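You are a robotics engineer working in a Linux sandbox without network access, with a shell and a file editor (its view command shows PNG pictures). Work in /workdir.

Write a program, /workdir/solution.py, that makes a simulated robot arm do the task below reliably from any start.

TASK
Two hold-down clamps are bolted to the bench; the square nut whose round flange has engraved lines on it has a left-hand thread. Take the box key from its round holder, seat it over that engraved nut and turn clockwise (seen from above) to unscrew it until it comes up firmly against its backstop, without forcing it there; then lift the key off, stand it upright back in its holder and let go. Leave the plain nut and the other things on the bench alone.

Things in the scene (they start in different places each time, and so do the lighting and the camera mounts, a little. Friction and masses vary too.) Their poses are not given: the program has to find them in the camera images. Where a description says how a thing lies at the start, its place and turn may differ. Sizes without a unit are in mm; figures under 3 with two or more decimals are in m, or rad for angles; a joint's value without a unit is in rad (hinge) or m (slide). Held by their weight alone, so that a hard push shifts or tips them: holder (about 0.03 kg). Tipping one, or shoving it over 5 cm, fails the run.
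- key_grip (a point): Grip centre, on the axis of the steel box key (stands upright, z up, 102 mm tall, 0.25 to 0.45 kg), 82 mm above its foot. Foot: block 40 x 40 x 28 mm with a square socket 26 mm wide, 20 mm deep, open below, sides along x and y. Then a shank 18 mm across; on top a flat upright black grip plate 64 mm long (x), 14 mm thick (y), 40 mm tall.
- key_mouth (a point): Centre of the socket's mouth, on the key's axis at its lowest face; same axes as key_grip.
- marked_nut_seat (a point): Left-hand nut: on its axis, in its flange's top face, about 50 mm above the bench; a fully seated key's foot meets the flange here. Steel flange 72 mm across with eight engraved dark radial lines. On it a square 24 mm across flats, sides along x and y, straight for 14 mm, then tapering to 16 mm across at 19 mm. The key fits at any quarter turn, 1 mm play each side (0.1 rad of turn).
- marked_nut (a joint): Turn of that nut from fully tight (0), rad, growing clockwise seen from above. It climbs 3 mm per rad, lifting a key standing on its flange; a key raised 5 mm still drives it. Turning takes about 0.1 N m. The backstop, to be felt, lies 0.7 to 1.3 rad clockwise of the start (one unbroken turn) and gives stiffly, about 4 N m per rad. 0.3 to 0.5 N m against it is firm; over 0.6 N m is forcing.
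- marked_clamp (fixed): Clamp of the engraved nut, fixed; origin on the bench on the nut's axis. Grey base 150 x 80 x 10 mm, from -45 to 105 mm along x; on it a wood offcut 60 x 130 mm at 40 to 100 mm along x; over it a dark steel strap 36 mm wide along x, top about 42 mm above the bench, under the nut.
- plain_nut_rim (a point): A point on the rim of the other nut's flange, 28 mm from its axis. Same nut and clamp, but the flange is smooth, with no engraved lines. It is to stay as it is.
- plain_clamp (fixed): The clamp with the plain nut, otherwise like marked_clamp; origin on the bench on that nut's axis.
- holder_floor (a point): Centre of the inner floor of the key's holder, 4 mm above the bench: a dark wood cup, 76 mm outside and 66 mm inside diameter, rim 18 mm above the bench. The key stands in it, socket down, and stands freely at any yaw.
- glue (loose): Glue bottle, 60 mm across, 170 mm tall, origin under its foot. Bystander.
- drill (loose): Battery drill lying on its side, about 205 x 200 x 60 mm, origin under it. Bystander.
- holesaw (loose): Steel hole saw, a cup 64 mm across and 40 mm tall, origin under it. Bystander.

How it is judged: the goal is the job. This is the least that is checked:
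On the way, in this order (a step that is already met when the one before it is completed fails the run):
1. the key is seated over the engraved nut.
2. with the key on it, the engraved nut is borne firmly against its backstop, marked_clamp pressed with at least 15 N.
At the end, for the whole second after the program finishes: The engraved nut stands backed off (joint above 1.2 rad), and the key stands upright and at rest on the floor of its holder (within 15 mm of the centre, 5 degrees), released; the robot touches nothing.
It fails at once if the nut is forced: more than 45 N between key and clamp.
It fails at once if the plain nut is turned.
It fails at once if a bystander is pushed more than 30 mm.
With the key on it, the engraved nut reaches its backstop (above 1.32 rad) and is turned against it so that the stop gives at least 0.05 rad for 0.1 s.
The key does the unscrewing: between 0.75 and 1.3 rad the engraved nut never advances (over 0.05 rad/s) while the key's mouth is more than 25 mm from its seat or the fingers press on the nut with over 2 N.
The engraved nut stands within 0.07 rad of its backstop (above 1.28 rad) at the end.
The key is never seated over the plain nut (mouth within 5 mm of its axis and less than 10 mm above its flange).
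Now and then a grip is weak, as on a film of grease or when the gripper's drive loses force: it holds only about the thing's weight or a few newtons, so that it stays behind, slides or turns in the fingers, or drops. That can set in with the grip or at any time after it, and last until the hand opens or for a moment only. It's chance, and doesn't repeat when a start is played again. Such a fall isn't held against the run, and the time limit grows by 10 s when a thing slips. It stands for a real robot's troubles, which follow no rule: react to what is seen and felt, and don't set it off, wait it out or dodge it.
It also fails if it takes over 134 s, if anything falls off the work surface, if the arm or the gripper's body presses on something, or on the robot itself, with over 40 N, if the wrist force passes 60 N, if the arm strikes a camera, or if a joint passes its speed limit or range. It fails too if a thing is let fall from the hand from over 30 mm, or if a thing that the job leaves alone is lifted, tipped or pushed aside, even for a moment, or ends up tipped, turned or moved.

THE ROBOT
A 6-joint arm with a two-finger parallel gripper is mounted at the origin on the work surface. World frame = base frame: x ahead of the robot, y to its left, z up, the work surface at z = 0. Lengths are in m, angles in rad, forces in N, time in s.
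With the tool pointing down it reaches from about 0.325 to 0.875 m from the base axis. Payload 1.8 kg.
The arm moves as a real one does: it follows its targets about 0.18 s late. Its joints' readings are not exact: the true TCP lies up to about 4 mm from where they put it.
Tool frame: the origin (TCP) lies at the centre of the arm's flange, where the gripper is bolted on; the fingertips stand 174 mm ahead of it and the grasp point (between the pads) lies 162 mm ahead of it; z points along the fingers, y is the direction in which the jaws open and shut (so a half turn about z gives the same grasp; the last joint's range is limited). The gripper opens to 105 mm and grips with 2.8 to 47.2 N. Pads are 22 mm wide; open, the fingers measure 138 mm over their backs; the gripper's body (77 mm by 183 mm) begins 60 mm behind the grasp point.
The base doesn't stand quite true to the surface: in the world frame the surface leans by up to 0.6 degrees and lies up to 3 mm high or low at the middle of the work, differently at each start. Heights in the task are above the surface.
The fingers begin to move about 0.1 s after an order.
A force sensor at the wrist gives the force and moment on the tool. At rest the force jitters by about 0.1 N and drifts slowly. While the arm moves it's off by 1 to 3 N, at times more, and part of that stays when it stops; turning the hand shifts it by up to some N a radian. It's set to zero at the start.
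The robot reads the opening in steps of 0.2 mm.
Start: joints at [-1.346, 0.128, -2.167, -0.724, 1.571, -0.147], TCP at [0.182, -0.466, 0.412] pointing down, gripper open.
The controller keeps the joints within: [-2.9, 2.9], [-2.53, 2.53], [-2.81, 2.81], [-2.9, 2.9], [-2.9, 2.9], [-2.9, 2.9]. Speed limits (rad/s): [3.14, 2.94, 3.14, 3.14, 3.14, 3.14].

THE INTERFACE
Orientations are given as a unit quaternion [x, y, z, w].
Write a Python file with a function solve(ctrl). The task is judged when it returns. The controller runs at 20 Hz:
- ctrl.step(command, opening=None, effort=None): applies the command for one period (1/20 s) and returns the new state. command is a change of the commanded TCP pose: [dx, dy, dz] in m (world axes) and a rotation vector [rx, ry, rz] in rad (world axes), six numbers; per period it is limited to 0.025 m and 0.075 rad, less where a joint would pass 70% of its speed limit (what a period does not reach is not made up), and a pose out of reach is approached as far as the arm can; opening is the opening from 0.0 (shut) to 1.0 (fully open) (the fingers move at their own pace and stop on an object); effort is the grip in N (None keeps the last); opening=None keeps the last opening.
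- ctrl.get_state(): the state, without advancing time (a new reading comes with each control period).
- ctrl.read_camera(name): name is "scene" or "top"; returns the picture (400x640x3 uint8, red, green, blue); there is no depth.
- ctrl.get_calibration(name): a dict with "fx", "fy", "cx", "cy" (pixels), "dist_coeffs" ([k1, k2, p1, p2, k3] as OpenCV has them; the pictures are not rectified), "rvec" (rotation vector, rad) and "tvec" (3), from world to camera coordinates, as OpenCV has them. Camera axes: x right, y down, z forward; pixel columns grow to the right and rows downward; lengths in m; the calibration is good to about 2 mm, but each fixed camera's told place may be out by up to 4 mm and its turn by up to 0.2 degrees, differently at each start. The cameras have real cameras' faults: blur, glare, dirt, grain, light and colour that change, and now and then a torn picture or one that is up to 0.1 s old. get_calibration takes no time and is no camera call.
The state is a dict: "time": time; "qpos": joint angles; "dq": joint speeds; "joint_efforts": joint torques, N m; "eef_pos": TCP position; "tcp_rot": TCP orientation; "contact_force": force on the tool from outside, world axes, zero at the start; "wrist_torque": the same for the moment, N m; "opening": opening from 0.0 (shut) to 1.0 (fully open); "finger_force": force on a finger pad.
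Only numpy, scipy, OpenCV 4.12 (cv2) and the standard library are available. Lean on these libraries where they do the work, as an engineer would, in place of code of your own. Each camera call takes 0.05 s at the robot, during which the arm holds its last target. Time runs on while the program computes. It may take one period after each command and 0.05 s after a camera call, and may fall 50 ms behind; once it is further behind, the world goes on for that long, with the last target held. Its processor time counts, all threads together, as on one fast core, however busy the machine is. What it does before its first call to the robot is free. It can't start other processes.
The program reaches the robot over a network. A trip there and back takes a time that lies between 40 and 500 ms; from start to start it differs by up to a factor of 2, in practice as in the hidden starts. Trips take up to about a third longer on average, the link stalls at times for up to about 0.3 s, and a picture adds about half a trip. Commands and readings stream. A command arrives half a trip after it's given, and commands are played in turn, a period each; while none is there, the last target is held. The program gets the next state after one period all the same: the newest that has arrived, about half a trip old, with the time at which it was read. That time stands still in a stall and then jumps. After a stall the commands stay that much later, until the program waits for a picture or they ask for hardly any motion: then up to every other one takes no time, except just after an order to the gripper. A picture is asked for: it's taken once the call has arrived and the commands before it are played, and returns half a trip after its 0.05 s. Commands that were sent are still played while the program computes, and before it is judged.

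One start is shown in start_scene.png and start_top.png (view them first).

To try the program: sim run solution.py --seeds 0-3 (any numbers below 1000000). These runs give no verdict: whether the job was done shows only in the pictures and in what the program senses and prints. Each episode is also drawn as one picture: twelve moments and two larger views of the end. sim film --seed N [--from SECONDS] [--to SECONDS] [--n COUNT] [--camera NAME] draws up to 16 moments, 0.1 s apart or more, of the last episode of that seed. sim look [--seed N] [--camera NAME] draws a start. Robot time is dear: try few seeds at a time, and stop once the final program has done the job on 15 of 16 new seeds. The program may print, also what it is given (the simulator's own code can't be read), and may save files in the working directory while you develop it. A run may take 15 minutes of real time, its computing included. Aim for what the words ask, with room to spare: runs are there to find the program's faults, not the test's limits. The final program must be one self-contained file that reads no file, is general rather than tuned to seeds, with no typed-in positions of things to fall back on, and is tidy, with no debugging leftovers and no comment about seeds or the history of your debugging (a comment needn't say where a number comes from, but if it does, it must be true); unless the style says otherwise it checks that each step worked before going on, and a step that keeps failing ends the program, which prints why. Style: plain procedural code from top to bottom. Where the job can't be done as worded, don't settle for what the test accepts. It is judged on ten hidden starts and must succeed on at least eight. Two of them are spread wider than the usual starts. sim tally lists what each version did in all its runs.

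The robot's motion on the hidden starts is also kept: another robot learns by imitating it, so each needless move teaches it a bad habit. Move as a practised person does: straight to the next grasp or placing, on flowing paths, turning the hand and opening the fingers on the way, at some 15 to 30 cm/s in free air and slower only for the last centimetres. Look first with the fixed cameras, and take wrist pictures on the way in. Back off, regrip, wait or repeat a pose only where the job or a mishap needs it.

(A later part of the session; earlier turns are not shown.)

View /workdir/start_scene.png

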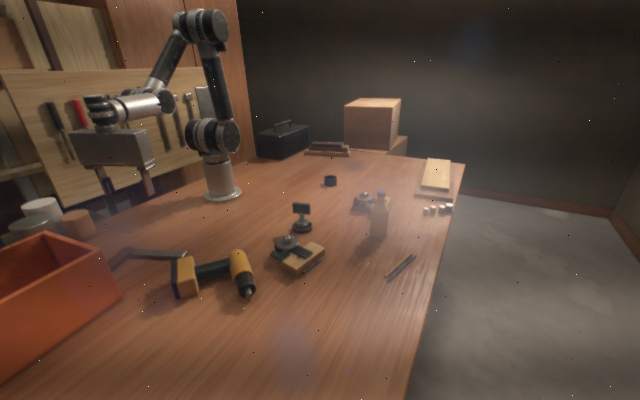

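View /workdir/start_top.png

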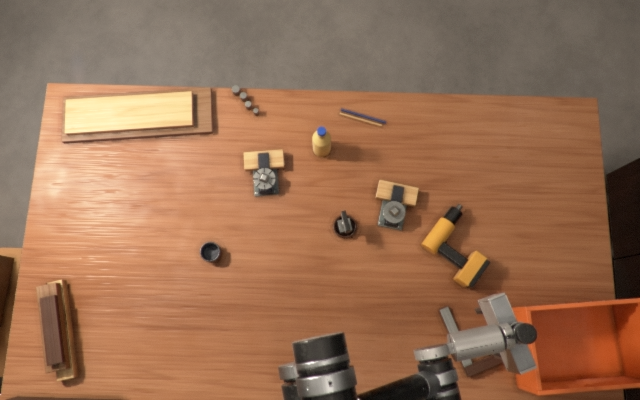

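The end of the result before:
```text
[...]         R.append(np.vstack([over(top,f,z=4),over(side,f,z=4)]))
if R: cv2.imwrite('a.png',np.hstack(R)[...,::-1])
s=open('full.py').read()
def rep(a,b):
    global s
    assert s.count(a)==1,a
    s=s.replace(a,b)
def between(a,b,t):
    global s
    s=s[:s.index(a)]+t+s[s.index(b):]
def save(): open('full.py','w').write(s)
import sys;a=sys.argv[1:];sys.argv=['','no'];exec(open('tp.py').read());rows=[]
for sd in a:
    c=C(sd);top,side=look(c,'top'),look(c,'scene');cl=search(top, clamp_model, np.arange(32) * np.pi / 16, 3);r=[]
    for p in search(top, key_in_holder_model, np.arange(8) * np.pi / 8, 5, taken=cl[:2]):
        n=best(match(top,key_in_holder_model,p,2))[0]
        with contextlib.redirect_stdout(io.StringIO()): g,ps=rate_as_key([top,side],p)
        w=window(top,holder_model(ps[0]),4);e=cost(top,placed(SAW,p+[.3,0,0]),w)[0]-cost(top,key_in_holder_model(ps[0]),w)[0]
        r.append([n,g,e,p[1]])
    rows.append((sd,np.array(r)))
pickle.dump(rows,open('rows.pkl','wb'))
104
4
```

```bash
cd /workdir && sed -n 335,540p full.py
```

```text
    mask = np.zeros(cam["image"].shape[:2], np.uint8)
    corners = window(cam, key_in_holder_model(key), 2)
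    crop(mask, *corners)[:] = outline(cam, key_in_holder_model(key), corners) > 0.01
    return features(cv2.inpaint(np.uint8(cam["image"]), cv2.dilate(mask, np.ones((5, 5))), 3, cv2.INPAINT_TELEA))


def survey(ctrl):
    """What is known about the job. Places are as the top camera sees them; the arm adds job.bias.

    job.key and job.key_z tell where the key last stood, and job.lost that it may no longer be there.
    """
    for count in (1, 3, 5):
        top, side = look(ctrl, "top", count), look(ctrl, "scene", count)
        clamps = search(top, clamp_model, np.arange(32) * np.pi / 16, 3)
        nut = find_nut(top, clamps)
        places = search(top, key_in_holder_model, np.arange(8) * np.pi / 8, 2 + count, taken=clamps[:2])
        found = find_key_in_holder(top, side, places)
        if nut is not None and found is not None:
            key, holder, disagreement = found
            side["tvec"] = side["tvec"] + side["R"][:, :2] @ disagreement
            views = {name: {"tvec": cam["tvec"], "bare": bare_bench(cam, key)}
                     for name, cam in (("top", top), ("scene", side))}
            return SimpleNamespace(nut=nut, clamps=clamps[:2], holder=holder, key=key, key_z=FLOOR_Z,
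                                   bias=0.4 * disagreement, views=views,
                                   seated=False, turned=0.0, firm=False, lost=False, stand_ups=0)
    raise Failure("the engraved nut or the key cannot be found in the pictures")


def look_again(ctrl, job, name):
    """A new picture, tied to the first one, in which the shadow beside a fallen key counts for little."""
    cam = look(ctrl, name) | job.views[name]
    log = np.log(cam["image"] + 5)
    cam["tones"] = 4 * (log - 0.85 * log.mean(2, keepdims=True))
    return cam


def mark_change(cam, holder):
    """Score each pixel: positive where it differs from the bare bench, negative where not, zero on the holder."""
    difference = cv2.GaussianBlur(cam["features"] - cam["bare"], (3, 3), 0.6)
    lighting = cv2.medianBlur(np.uint8(np.clip(difference[..., [0, 1, 1]] * 100 + 128, 0, 255)), 61) / 100 - 1.28
    cam["change"] = np.float32(np.clip(norm(difference - lighting[..., :2], axis=2) / 0.5, 0, 1) - 0.4)
    corners = window(cam, holder_model(holder), 2)
    crop(cam["change"], *corners)[outline(cam, holder_model(holder), corners) > 0.01] = 0
    return cam


def best_outline(cams, pose, base_z, reach):
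    """(score, pose) of the place within reach at which the key's outline is best filled with change."""
    offsets = np.mgrid[-30:31, -30:31].reshape(2, -1).T * reach / 30
    faces, scores = key_model(pose, base_z), 0.0
    for cam in cams:
        low, high = window(cam, faces, 1)
        start, end = window(cam, faces, 25)
        filled = cv2.matchTemplate(crop(cam["change"], start, end), outline(cam, faces, (low, high)), cv2.TM_CCORR)
        shifts = project(cam, np.c_[pose[:2] + offsets, np.zeros(len(offsets))]) - project(cam, np.r_[pose[:2], 0])
        scores += sample(filled, low - start + shifts)
    return scores.max(), np.r_[pose[:2] + offsets[scores.argmax()], pose[2:]]


def most_changed_place(cams, middle):
    spots = middle + np.mgrid[-0.25:0.25:0.005, -0.35:0.35:0.005].reshape(2, -1).T
    spots = np.c_[spots, np.full(len(spots), 20 * MM)][norm(spots, axis=1) > 0.3]
    changed = [sample(cv2.blur(np.maximum(cam["change"], 0), (21, 21)), project(cam, spots)) for cam in cams]
    return spots[np.prod(changed, axis=0).argmax(), :2]


def find_lost_key(top, side, job):
    """The key's pose after a fall, with tilt and roll if it lies, and the height that its foot is on."""
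    cams = [mark_change(cam, job.holder) for cam in (top, side)]
    spot = most_changed_place(cams, (job.holder + job.nut[:2]) / 2)
    cases = [(spot, lie, 0.0, 70 * MM) for lie in [(), *FALLEN]] + [
        (job.holder, (), FLOOR_Z, 20 * MM), (job.nut[:2], (), FLANGE_Z, 2 * MM), (job.nut[:2], (), NUT_TOP_Z, 12 * MM)]
    trials = []
    for place, lie, base_z, reach in cases:
        turns = [(*best_outline(cams, np.r_[place, yaw, lie], base_z, reach), base_z)
                 for yaw in np.arange(24 if lie else 12) * np.pi / 12]
        trials += sorted(turns, key=lambda item: -item[0])[:4]
    score, pose, base_z = best(trials)
    if score < 20:
        raise Failure("the key cannot be found again")

    # The best outlines are fitted in front of their neighbours, and the one that explains most is taken.
    windows = [window(cam, key_model(pose, base_z), 7) for cam in cams]
    around = [face for clamp in job.clamps if norm(clamp[:2] - pose[:2]) < 0.15
              for face in clamp_model(fit([top], clamp_model, clamp))]
    around += holder_model(job.holder) if norm(job.holder - pose[:2]) < 0.12 else []
    fits = []
    for _, pose, base_z in [trial for trial in trials if trial[0] > 0.6 * score]:
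        pose = fit(cams, lambda trial: around + key_model(trial, base_z), pose, windows, last_steps=0.06)
        costs = [cost(cam, around + key_model(pose, base_z), corners)[0] for cam, corners in zip(cams, windows)]
        fits.append((-sum(costs), pose, base_z))
    print("DBG lost", score, best(fits))
    return best(fits)[1:]


def clear_place(top, hand_side):
    """Where to stand the key near the base, with the barest bench on the hand's side of it (0 is outward)."""
    warmth = top["bare"][..., 0]
    clutter = cv2.morphologyEx(cv2.blur(warmth, (5, 5)), cv2.MORPH_BLACKHAT, np.ones((45, 45))) ** 2
    along, across = np.mgrid[-70:230:5, -110:111:5].reshape(2, -1, 1) * MM

    def crowding(place):
        yaw = azimuth(place) + hand_side
        area = place + along * heading(yaw) + across * heading(yaw + np.pi / 2)
        return sample(clutter, project(top, np.c_[area, np.zeros(len(area))])) @ np.exp(-along[:, 0] / 0.1)

    return min((0.385 * heading(angle) for angle in np.arange(-0.6, 0.61, 0.05)), key=crowding)


# ---------------------------------------------------------------- motion
# The hand's pose is (x, y, z) of the grasp point, its yaw, and its pitch about the jaw axis.

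def raised(pose, height):
    return pose + [0, 0, height, 0, 0]


def at_height(pose, foot_z):
    return np.r_[pose[:2], foot_z + KEY_GRIP, pose[3:]]


def hand_pose(arm, place, foot_z, yaw):
    """Pose of the hand that puts the held key's foot at a place."""
    return np.r_[place[:2] - arm.key_offset * heading(yaw), foot_z + KEY_GRIP, yaw, 0]


def key_axis(arm, pose):
    return pose[:2] + arm.key_offset * heading(pose[3])


def tcp(pose):
    rotation = Rotation.from_euler("ZYX", [pose[3], pose[4], np.pi])
    return pose[:3] - rotation.apply([0, 0, HAND_LENGTH]), rotation


def measured(state):
    rotation = Rotation.from_quat(state["tcp_rot"])
    return np.r_[state["eef_pos"] + rotation.apply([0, 0, HAND_LENGTH]), rotation.as_euler("ZYX")[:2]]


def wrench(readings):
    return np.mean([reading.wrench for reading in readings], axis=0)


def step(arm, pose):
    """Command a pose for one period, log the reading and watch the grip."""
    (p0, r0), (p1, r1) = tcp(arm.pose), tcp(pose)
    state = arm.ctrl.step(np.r_[p1 - p0, (r1 * r0.inv()).as_rotvec()],
                          opening=arm.width / FULL_WIDTH, effort=GRIP_FORCE)
    reading = SimpleNamespace(time=state["time"], commanded=pose, pose=measured(state),
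                              width=state["opening"] * FULL_WIDTH, pinch=state["finger_force"],
                              wrench=np.r_[state["contact_force"], state["wrist_torque"]])
    arm.pose = pose
    arm.log.append(reading)
    arm.weak |= reading.pinch < 0.88 * GRIP_FORCE
    if arm.width == 0 and reading.width < PLATE - 4 * MM:
        raise Slip("the key is not between the fingers")
    return reading


def move(arm, *targets, speed=0.23, until=lambda reading: False):
    """Pass through the targets on minimum-jerk legs that overlap, so that the corners are rounded."""
    start = arm.pose
    legs = np.diff([start, *targets], axis=0)
    angles = norm(legs[:, 3:], axis=1)
    tilted = max(abs(pose[4]) for pose in [start, *targets]) > 0.1
    lengths = norm(legs[:, :3], axis=1) + tilted * HAND_LENGTH * angles
    wrist_turns = np.abs(np.diff([pose[3] - azimuth(pose) for pose in [start, *targets]]))
    times = np.max([lengths / speed, 2.6 * np.sqrt(lengths), 0.15 + 1.35 * angles, 1.05 * wrist_turns], axis=0)
    begins = np.r_[0, np.cumsum(times[:-1] - 0.6 * np.minimum(times[:-1], times[1:]))]
    for clock in np.arange(PERIOD, begins[-1] + times[-1] + PERIOD, PERIOD):
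        u = np.clip((clock - begins) / times, 0, 1)
        pose = start + (u ** 3 * (10 - 15 * u + 6 * u ** 2)) @ legs
        pose[:2] *= max(1.0, INNER_REACH / norm(pose[:2]))
        if until(step(arm, pose)):
            break


def hold(arm, seconds, until=lambda reading: False):
    """Keep the pose for a time, or until a reading meets the condition; tell whether one did."""
    return any(until(step(arm, arm.pose)) for _ in range(round(seconds / PERIOD)))


def feedback_delay(arm):
    """How long the readings lagged the commands over the last move."""
    commanded = np.array([reading.commanded[:3] for reading in arm.log[-55:]])
    reached = np.array([reading.pose[:3] for reading in arm.log[-25:]])
    return PERIOD * min(range(7, 30), key=lambda n: np.abs(commanded[-25 - n:-n] - reached).sum())


def carry(arm, target, *first):
    """Take the key to the target over an arch that clears the nuts."""
    move(arm, *first, at_height(arm.pose, CARRY_Z), at_height(target, CARRY_Z), target)
    arm.delay = feedback_delay(arm)


def eased_axis(arm, load):
    """The key's commanded axis, moved a little towards where nothing pushes its foot sideways."""
    axis = key_axis(arm, arm.pose)
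    push = np.array([-load[4], load[3]]) / (HAND_LENGTH + KEY_GRIP)     # less noisy than the force
    if norm(push) < 1.0 + 0.5 * max(load[2], 0):                        # may be mere friction
        return axis
    centre = key_axis(arm, arm.log[-1].pose) + push / SIDE_STIFFNESS + limited(push, MM)
    return axis + limited(0.25 * (centre - axis), 0.6 * MM)


def bearing_point(arm, load):
```

```bash
cd /workdir && cat > tk.py <<'E'
import sys;a=sys.argv[1:];sys.argv=['','no'];exec(open('tp.py').read());rows=[]
for sd in a:
    c=C(sd);top,side=look(c,'top'),look(c,'scene');cl=search(top, clamp_model, np.arange(32) * np.pi / 16, 5);r=[]
    cs=[best(match(top,clamp_model,p,2))[0] for p in cl]
    o=io.StringIO()
    with contextlib.redirect_stdout(o): nut=find_nut(top,cl)
    for p in search(top, key_in_holder_model, np.arange(8) * np.pi / 8, 5):
        n=best(match(top,key_in_holder_model,p,2))[0]
        with contextlib.redirect_stdout(io.StringIO()): g,ps=rate_as_key([top,side],p)
        n2=best(match(side,key_in_holder_model,ps[1],3))[0]
        n1=best(match(top,key_in_holder_model,ps[0],3))[0]
        r.append([n,g,n1,n2,p[0],p[1]])
    rows.append((sd,np.array(r),np.c_[np.array(cl),cs],o.getvalue().count('engr'),nut))
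pickle.dump(rows,open('rows%s.pkl'%a[0],'wb'))
E
export OPENBLAS_NUM_THREADS=1; ls data | tr '\n' ' '; rm -f rows*.pkl
python3 tk.py 1007 $(seq 0 23) & python3 tk.py $(seq 115 127) $(seq 145 151) & python3 tk.py $(seq 152 158) $(seq 200 211) & python3 tk.py $(seq 212 229) & wait
cat > tr.py <<'E'
import pickle,glob,numpy as np
np.set_printoptions(precision=2,suppress=True,linewidth=200)
rows=sum([pickle.load(open(f,'rb')) for f in sorted(glob.glob('rows*.pkl'))],[])
for sd,r,cl,k,nut in rows:
    s=r[:,1]+2*(r[:,2]+r[:,3]);o=np.argsort(-s)
    print(sd,o[:2],s[o[:2]],r[o[0]],r[o[1]][:4],'|',k,cl[:,3],np.where(np.linalg.norm(cl[:,:2]-r[o[0],4:],axis=1)<.08)[0])
E
python3 tr.py
```

```text
s0.pkl s1.pkl s10.pkl s1007.pkl s11.pkl s115.pkl s116.pkl s117.pkl s118.pkl s119.pkl s12.pkl s120.pkl s121.pkl s122.pkl s123.pkl s124.pkl s125.pkl s126.pkl s127.pkl s13.pkl s14.pkl s145.pkl s146.pkl s147.pkl s148.pkl s149.pkl s15.pkl s150.pkl s151.pkl s152.pkl s153.pkl s154.pkl s155.pkl s156.pkl s157.pkl s158.pkl s16.pkl s17.pkl s18.pkl s19.pkl s2.pkl s20.pkl s200.pkl s201.pkl s202.pkl s203.pkl s204.pkl s205.pkl s206.pkl s207.pkl s208.pkl s209.pkl s21.pkl s210.pkl s211.pkl s212.pkl s213.pkl s214.pkl s215.pkl s216.pkl s217.pkl s218.pkl s219.pkl s22.pkl s220.pkl s221.pkl s222.pkl s223.pkl s224.pkl s225.pkl s226.pkl s227.pkl s228.pkl s229.pkl s23.pkl s3.pkl s4.pkl s5.pkl s6.pkl s7.pkl s8.pkl s9.pkl sd10.pkl sd11.pkl sd12.pkl sd7.pkl sd8.pkl se10.pkl se11.pkl se12.pkl sf10.pkl sf11.pkl sf12.pkl sg11.pkl sg12.pkl sh11.pkl si10.pkl si11.pkl si12.pkl si19.pkl si20.pkl sj21.pkl sj22.pkl sk22.pkl 1007 [1 3] [3.8  2.39] [0.75 0.88 0.75 0.71 0.45 0.13] [0.55 0.62 0.51 0.38] | 1 [0.84 0.63 0.65 0.59 0.53] [1]
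0 [1 4] [3.59 1.91] [0.76 0.83 0.78 0.6  0.49 0.13] [0.52 0.49 0.49 0.22] | 2 [0.84 0.79 0.54 0.5  0.5 ] [2]
1 [0 3] [6.1  1.97] [ 0.87  2.8   0.89  0.76  0.53 -0.08] [0.51 0.47 0.45 0.3 ] | 1 [0.87 0.88 0.55 0.47 0.42] [2]
2 [0 3] [5.69 1.56] [0.78 2.94 0.78 0.59 0.45 0.01] [0.41 0.45 0.35 0.21] | 1 [0.79 0.85 0.49 0.4  0.4 ] [3]
3 [1 2] [4.94 1.79] [ 0.75  2.29  0.75  0.57  0.46 -0.06] [0.5  0.24 0.5  0.28] | 1 [0.81 0.71 0.42 0.36 0.38] []
4 [0 3] [5.47 2.18] [0.79 2.47 0.79 0.72 0.57 0.04] [0.46 0.66 0.39 0.36] | 2 [0.87 0.85 0.57 0.43 0.43] []
5 [0 2] [4.23 1.86] [ 0.83  1.97  0.84  0.29  0.56 -0.03] [0.58 0.22 0.58 0.24] | 1 [0.9  0.85 0.51 0.48 0.44] [3]
6 [0 3] [5.21 2.01] [0.82 2.24 0.82 0.67 0.52 0.03] [0.49 0.49 0.42 0.34] | 1 [0.84 0.86 0.46 0.42 0.52] [3]
7 [0 2] [5.88 2.32] [ 0.72  2.8   0.71  0.83  0.43 -0.14] [0.5  0.52 0.49 0.41] | 1 [0.78 0.74 0.38 0.4  0.3 ] []
8 [0 2] [5.55 1.61] [0.8  2.57 0.79 0.7  0.45 0.03] [0.46 0.24 0.45 0.23] | 2 [0.82 0.84 0.39 0.36 0.35] [3]
9 [0 2] [3.45 1.75] [0.77 1.31 0.77 0.29 0.49 0.06] [0.53 0.34 0.54 0.17] | 2 [0.83 0.83 0.47 0.42 0.43] [4]
10 [0 2] [5.  1.9] [0.84 2.   0.85 0.65 0.46 0.07] [0.57 0.28 0.57 0.24] | 1 [0.85 0.88 0.44 0.42 0.47] []
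11 [2 4] [4.31 1.88] [ 0.62  1.59  0.63  0.73  0.55 -0.08] [0.44 0.65 0.42 0.19] | 1 [0.79 0.6  0.54 0.44 0.49] []
12 [0 2] [5.86 2.03] [ 0.79  2.68  0.79  0.8   0.51 -0.07] [0.49 0.52 0.39 0.36] | 1 [0.73 0.81 0.46 0.42 0.43] [4]
13 [0 3] [4.41 2.  ] [ 0.81  1.92  0.81  0.43  0.55 -0.06] [0.58 0.45 0.52 0.26] | 1 [0.86 0.73 0.53 0.48 0.46] []
14 [1 2] [4.6  1.88] [ 0.76  2.02  0.75  0.54  0.52 -0.05] [0.56 0.28 0.54 0.26] | 2 [0.8  0.66 0.54 0.54 0.48] [3]
15 [1 3] [6.48 2.14] [ 0.77  3.27  0.79  0.82  0.43 -0.04] [0.46 0.43 0.45 0.41] | 1 [0.81 0.65 0.5  0.46 0.43] [2]
16 [0 1] [4.64 1.7 ] [0.8  1.59 0.82 0.71 0.59 0.05] [ 0.64 -0.45  0.64  0.44] | 2 [0.84 0.81 0.54 0.51 0.42] []
17 [0 3] [5.06 2.1 ] [ 0.8   2.25  0.8   0.61  0.46 -0.01] [0.53 0.34 0.53 0.35] | 2 [0.89 0.77 0.55 0.5  0.47] []
18 [0 3] [6.13 2.08] [0.89 2.85 0.88 0.76 0.47 0.07] [0.54 0.54 0.48 0.29] | 1 [0.86 0.88 0.47 0.42 0.42] [2]
19 [0 3] [4.6  1.84] [0.85 1.76 0.85 0.58 0.53 0.04] [0.45 0.32 0.42 0.33] | 1 [0.83 0.85 0.4  0.4  0.41] []
20 [0 3] [5.16 1.98] [ 0.77  2.2   0.77  0.71  0.52 -0.07] [0.46 0.53 0.47 0.25] | 1 [0.83 0.83 0.46 0.41 0.4 ] [4]
21 [1 3] [4.82 2.43] [ 0.75  1.88  0.75  0.72  0.45 -0.09] [0.44 0.71 0.41 0.46] | 2 [0.78 0.62 0.47 0.38 0.35] []
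22 [1 3] [4.56 1.93] [ 0.71  2.05  0.7   0.55  0.44 -0.09] [0.47 0.61 0.42 0.23] | 1 [0.78 0.7  0.49 0.42 0.44] []
23 [1 3] [5.95 2.02] [ 0.73  3.07  0.73  0.7   0.52 -0.03] [0.45 0.53 0.39 0.35] | 1 [0.8  0.51 0.48 0.42 0.41] []
115 [1 3] [6.38 2.12] [ 0.79  3.21  0.8   0.78  0.5  -0.11] [0.57 0.24 0.57 0.37] | 1 [0.79 0.69 0.65 0.6  0.55] [2]
116 [1 3] [3.82 2.04] [0.69 1.85 0.69 0.3  0.51 0.02] [0.6  0.24 0.59 0.31] | 1 [0.82 0.83 0.62 0.56 0.51] [2]
117 [1 2] [4.95 1.99] [ 0.71  2.15  0.74  0.66  0.57 -0.01] [0.46 0.53 0.45 0.28] | 1 [0.82 0.67 0.39 0.37 0.38] [3]
118 [1 2] [3.68 2.02] [0.76 1.92 0.76 0.12 0.47 0.06] [0.58 0.33 0.58 0.26] | 1 [0.87 0.84 0.66 0.52 0.5 ] [2]
119 [0 3] [5.59 2.24] [ 0.84  2.28  0.84  0.81  0.52 -0.01] [0.53 0.62 0.48 0.32] | 1 [0.87 0.81 0.56 0.46 0.47] [2]
120 [0 2] [4.12 1.73] [ 0.74  1.3   0.74  0.67  0.44 -0.11] [0.51 0.24 0.51 0.23] | 1 [0.87 0.83 0.53 0.41 0.42] [2]
121 [1 2] [6.11 1.98] [0.84 2.88 0.83 0.79 0.42 0.1 ] [0.53 0.33 0.5  0.32] | 1 [0.8  0.82 0.51 0.45 0.41] [2]
122 [1 2] [5.46 2.11] [ 0.82  2.17  0.81  0.83  0.44 -0.02] [0.54 0.53 0.53 0.26] | 2 [0.85 0.72 0.65 0.45 0.44] [3]
123 [0 3] [5.62 2.09] [0.78 2.54 0.78 0.76 0.43 0.08] [0.45 0.52 0.41 0.37] | 1 [0.78 0.72 0.43 0.42 0.43] []
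124 [0 2] [4.51 2.16] [0.85 1.57 0.86 0.61 0.54 0.1 ] [0.49 0.46 0.47 0.38] | 2 [0.82 0.86 0.5  0.46 0.41] [4]
125 [0 2] [3.9 1.9] [ 0.82  1.57  0.81  0.36  0.47 -0.09] [0.6  0.22 0.58 0.26] | 1 [0.76 0.71 0.58 0.51 0.5 ] [4]
126 [0 3] [3.95 2.2 ] [0.85 1.29 0.85 0.48 0.51 0.06] [0.49 0.54 0.44 0.39] | 1 [0.81 0.79 0.62 0.56 0.44] [3]
127 [1 4] [6.11 2.26] [0.76 2.92 0.76 0.84 0.48 0.04] [0.52 0.52 0.45 0.42] | 1 [0.81 0.72 0.61 0.61 0.51] [2]
145 [1 0] [4.74 2.1 ] [ 0.76  2.43  0.78  0.38  0.43 -0.12] [0.78 0.33 0.79 0.1 ] | 1 [0.87 0.86 0.53 0.52 0.49] [2]
146 [1 2] [3.77 1.7 ] [0.8  1.66 0.83 0.23 0.54 0.15] [0.56 0.3  0.53 0.17] | 2 [0.86 0.71 0.57 0.48 0.47] [2]
147 [0 2] [4.04 1.69] [0.84 1.41 0.84 0.48 0.55 0.13] [0.4  0.45 0.39 0.23] | 2 [0.88 0.8  0.4  0.39 0.38] [3]
148 [1 2] [3.71 2.15] [0.71 1.08 0.71 0.6  0.58 0.02] [0.54 0.45 0.51 0.34] | 2 [0.78 0.74 0.57 0.57 0.57] []
149 [1 2] [4.13 2.25] [ 0.74  1.36  0.75  0.64  0.52 -0.06] [0.46 0.53 0.45 0.41] | 2 [0.75 0.81 0.46 0.46 0.39] [2]
150 [1 0] [3.88 2.2 ] [0.65 1.23 0.65 0.68 0.51 0.04] [ 0.77 -0.01  0.78  0.33] | 2 [0.83 0.86 0.57 0.57 0.56] [3]
151 [0 3] [4.44 2.15] [ 0.86  1.64  0.86  0.54  0.56 -0.04] [0.57 0.61 0.5  0.27] | 1 [0.88 0.71 0.58 0.59 0.5 ] [3]
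152 [1 2] [5.81 1.84] [ 0.65  2.79  0.65  0.86  0.44 -0.04] [0.48 0.36 0.45 0.29] | 2 [0.8  0.72 0.62 0.43 0.35] [2]
153 [0 2] [4.32 2.01] [0.79 1.57 0.8  0.57 0.45 0.14] [0.6  0.31 0.6  0.25] | 2 [0.84 0.69 0.53 0.49 0.45] []
154 [0 2] [5.74 1.99] [0.82 2.43 0.8  0.86 0.44 0.01] [0.46 0.44 0.44 0.34] | 2 [0.81 0.76 0.53 0.46 0.42] []
155 [1 2] [4.28 1.88] [ 0.78  1.58  0.78  0.58  0.51 -0.13] [0.48 0.43 0.45 0.27] | 1 [0.8  0.63 0.47 0.42 0.41] [3]
156 [1 2] [5.61 2.4 ] [ 0.74  2.54  0.76  0.77  0.43 -0.01] [0.5  0.69 0.45 0.41] | 1 [0.79 0.74 0.68 0.62 0.55] [3]
157 [0 3] [4.62 1.8 ] [ 0.81  1.94  0.8   0.54  0.51 -0.01] [0.56 0.41 0.48 0.22] | 1 [0.85 0.82 0.56 0.46 0.44] [2]
158 [0 3] [5.11 1.98] [ 0.84  2.61  0.84  0.41  0.53 -0.06] [0.59 0.41 0.55 0.24] | 1 [0.86 0.85 0.61 0.57 0.53] [2]
200 [0 2] [5.34 1.96] [ 0.79  2.54  0.8   0.6   0.5  -0.03] [0.57 0.31 0.53 0.29] | 1 [0.83 0.85 0.4  0.42 0.39] []
201 [0 4] [4.29 2.56] [0.79 1.7  0.79 0.5  0.48 0.06] [0.48 0.51 0.47 0.56] | 1 [0.83 0.84 0.43 0.42 0.39] []
202 [0 2] [3.64 1.92] [0.75 0.96 0.77 0.57 0.5  0.02] [0.47 0.34 0.42 0.37] | 2 [0.8  0.74 0.38 0.37 0.36] []
203 [0 2] [5. 2.] [ 0.86  2.17  0.86  0.55  0.46 -0.09] [0.54 0.38 0.53 0.28] | 2 [0.87 0.87 0.45 0.37 0.35] []
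204 [0 3] [6.8 2.1] [0.84 3.59 0.84 0.77 0.51 0.01] [0.44 0.61 0.4  0.35] | 2 [0.84 0.67 0.55 0.49 0.48] [3]
205 [0 3] [5.34 2.21] [ 0.83  2.56  0.81  0.58  0.52 -0.05] [0.55 0.47 0.55 0.32] | 2 [0.79 0.76 0.59 0.46 0.41] [2]
206 [0 3] [4.92 1.64] [ 0.83  2.12  0.83  0.57  0.56 -0.03] [0.56 0.13 0.55 0.2 ] | 2 [0.84 0.88 0.53 0.46 0.46] [2]
207 [1 2] [4.22 2.26] [ 0.76  1.37  0.76  0.66  0.53 -0.04] [0.56 0.55 0.53 0.33] | 1 [0.71 0.68 0.61 0.49 0.48] [2]
208 [0 2] [5.87 2.19] [ 0.86  2.59  0.86  0.78  0.47 -0.07] [0.49 0.36 0.49 0.42] | 2 [0.83 0.82 0.44 0.42 0.42] [4]
209 [1 3] [4.68 2.19] [0.75 1.66 0.74 0.77 0.5  0.07] [0.43 0.5  0.41 0.44] | 1 [0.73 0.71 0.45 0.42 0.41] [2]
210 [1 3] [4.79 2.03] [0.78 1.95 0.77 0.64 0.46 0.05] [0.48 0.59 0.41 0.31] | 1 [0.76 0.78 0.45 0.4  0.4 ] [3]
211 [1 4] [6.05 2.05] [ 0.79  3.05  0.78  0.72  0.57 -0.  ] [0.49 0.52 0.48 0.28] | 1 [0.86 0.72 0.57 0.57 0.49] [3]
212 [0 3] [5.75 1.94] [ 0.78  2.98  0.78  0.6   0.45 -0.09] [0.46 0.66 0.38 0.26] | 1 [0.85 0.78 0.45 0.38 0.37] []
213 [0 3] [4.11 2.05] [0.81 1.37 0.81 0.55 0.46 0.13] [0.48 0.42 0.49 0.33] | 1 [0.77 0.74 0.5  0.39 0.4 ] [2]
214 [0 2] [5.56 1.8 ] [0.81 2.39 0.82 0.77 0.45 0.  ] [0.39 0.47 0.39 0.28] | 1 [0.85 0.77 0.38 0.37 0.34] [3]
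215 [0 2] [6.   2.08] [ 0.79  2.76  0.79  0.83  0.46 -0.01] [0.55 0.22 0.55 0.38] | 2 [0.84 0.67 0.48 0.46 0.41] [3]
216 [0 3] [4.99 1.88] [0.78 1.93 0.8  0.73 0.46 0.  ] [0.49 0.55 0.43 0.23] | 2 [0.83 0.74 0.42 0.43 0.39] [3]
217 [0 2] [4.59 1.99] [0.82 1.65 0.83 0.64 0.45 0.1 ] [0.48 0.47 0.48 0.28] | 1 [0.85 0.83 0.47 0.41 0.41] [3]
218 [0 3] [5.12 2.56] [ 0.81  2.02  0.8   0.75  0.56 -0.01] [0.56 0.76 0.52 0.38] | 2 [0.86 0.76 0.61 0.57 0.51] [2]
219 [0 3] [5.3  2.06] [ 0.81  2.19  0.83  0.73  0.48 -0.05] [0.54 0.43 0.53 0.29] | 1 [0.84 0.86 0.48 0.46 0.42] [2]
220 [0 3] [4.74 1.88] [0.82 1.78 0.83 0.64 0.48 0.  ] [0.43 0.42 0.43 0.29] | 2 [0.83 0.76 0.46 0.42 0.42] [4]
221 [0 3] [3.01 1.93] [0.76 0.86 0.76 0.31 0.46 0.08] [0.48 0.4  0.4  0.36] | 2 [0.86 0.84 0.48 0.44 0.39] []
222 [0 3] [4.95 1.91] [ 0.83  2.14  0.83  0.58  0.46 -0.13] [0.43 0.62 0.39 0.25] | 1 [0.75 0.66 0.43 0.38 0.32] [3]
223 [1 2] [4.76 1.86] [0.75 1.85 0.76 0.69 0.56 0.02] [0.53 0.33 0.52 0.24] | 2 [0.8  0.82 0.46 0.42 0.41] []
224 [1 3] [5.57 1.99] [ 0.78  2.73  0.78  0.64  0.51 -0.  ] [0.45 0.61 0.41 0.29] | 1 [0.77 0.78 0.45 0.42 0.38] [3]
225 [1 2] [4.2  1.95] [0.75 1.59 0.75 0.55 0.49 0.07] [0.52 0.46 0.49 0.26] | 2 [0.75 0.71 0.51 0.48 0.41] []
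226 [1 2] [4.34 2.34] [0.81 1.31 0.8  0.72 0.45 0.05] [0.45 0.77 0.38 0.41] | 1 [0.79 0.73 0.42 0.4  0.4 ] []
227 [0 2] [6.56 2.11] [0.82 3.36 0.84 0.76 0.46 0.05] [0.55 0.35 0.52 0.35] | 2 [0.8  0.69 0.49 0.49 0.45] [2]
228 [1 4] [4.74 2.16] [ 0.72  1.94  0.72  0.68  0.47 -0.11] [0.54 0.42 0.52 0.35] | 1 [0.83 0.61 0.65 0.58 0.56] [1]
229 [0 2] [4.35 1.96] [0.79 1.37 0.78 0.7  0.59 0.09] [0.52 0.34 0.51 0.3 ] | 2 [0.8  0.76 0.5  0.5  0.42] []
```

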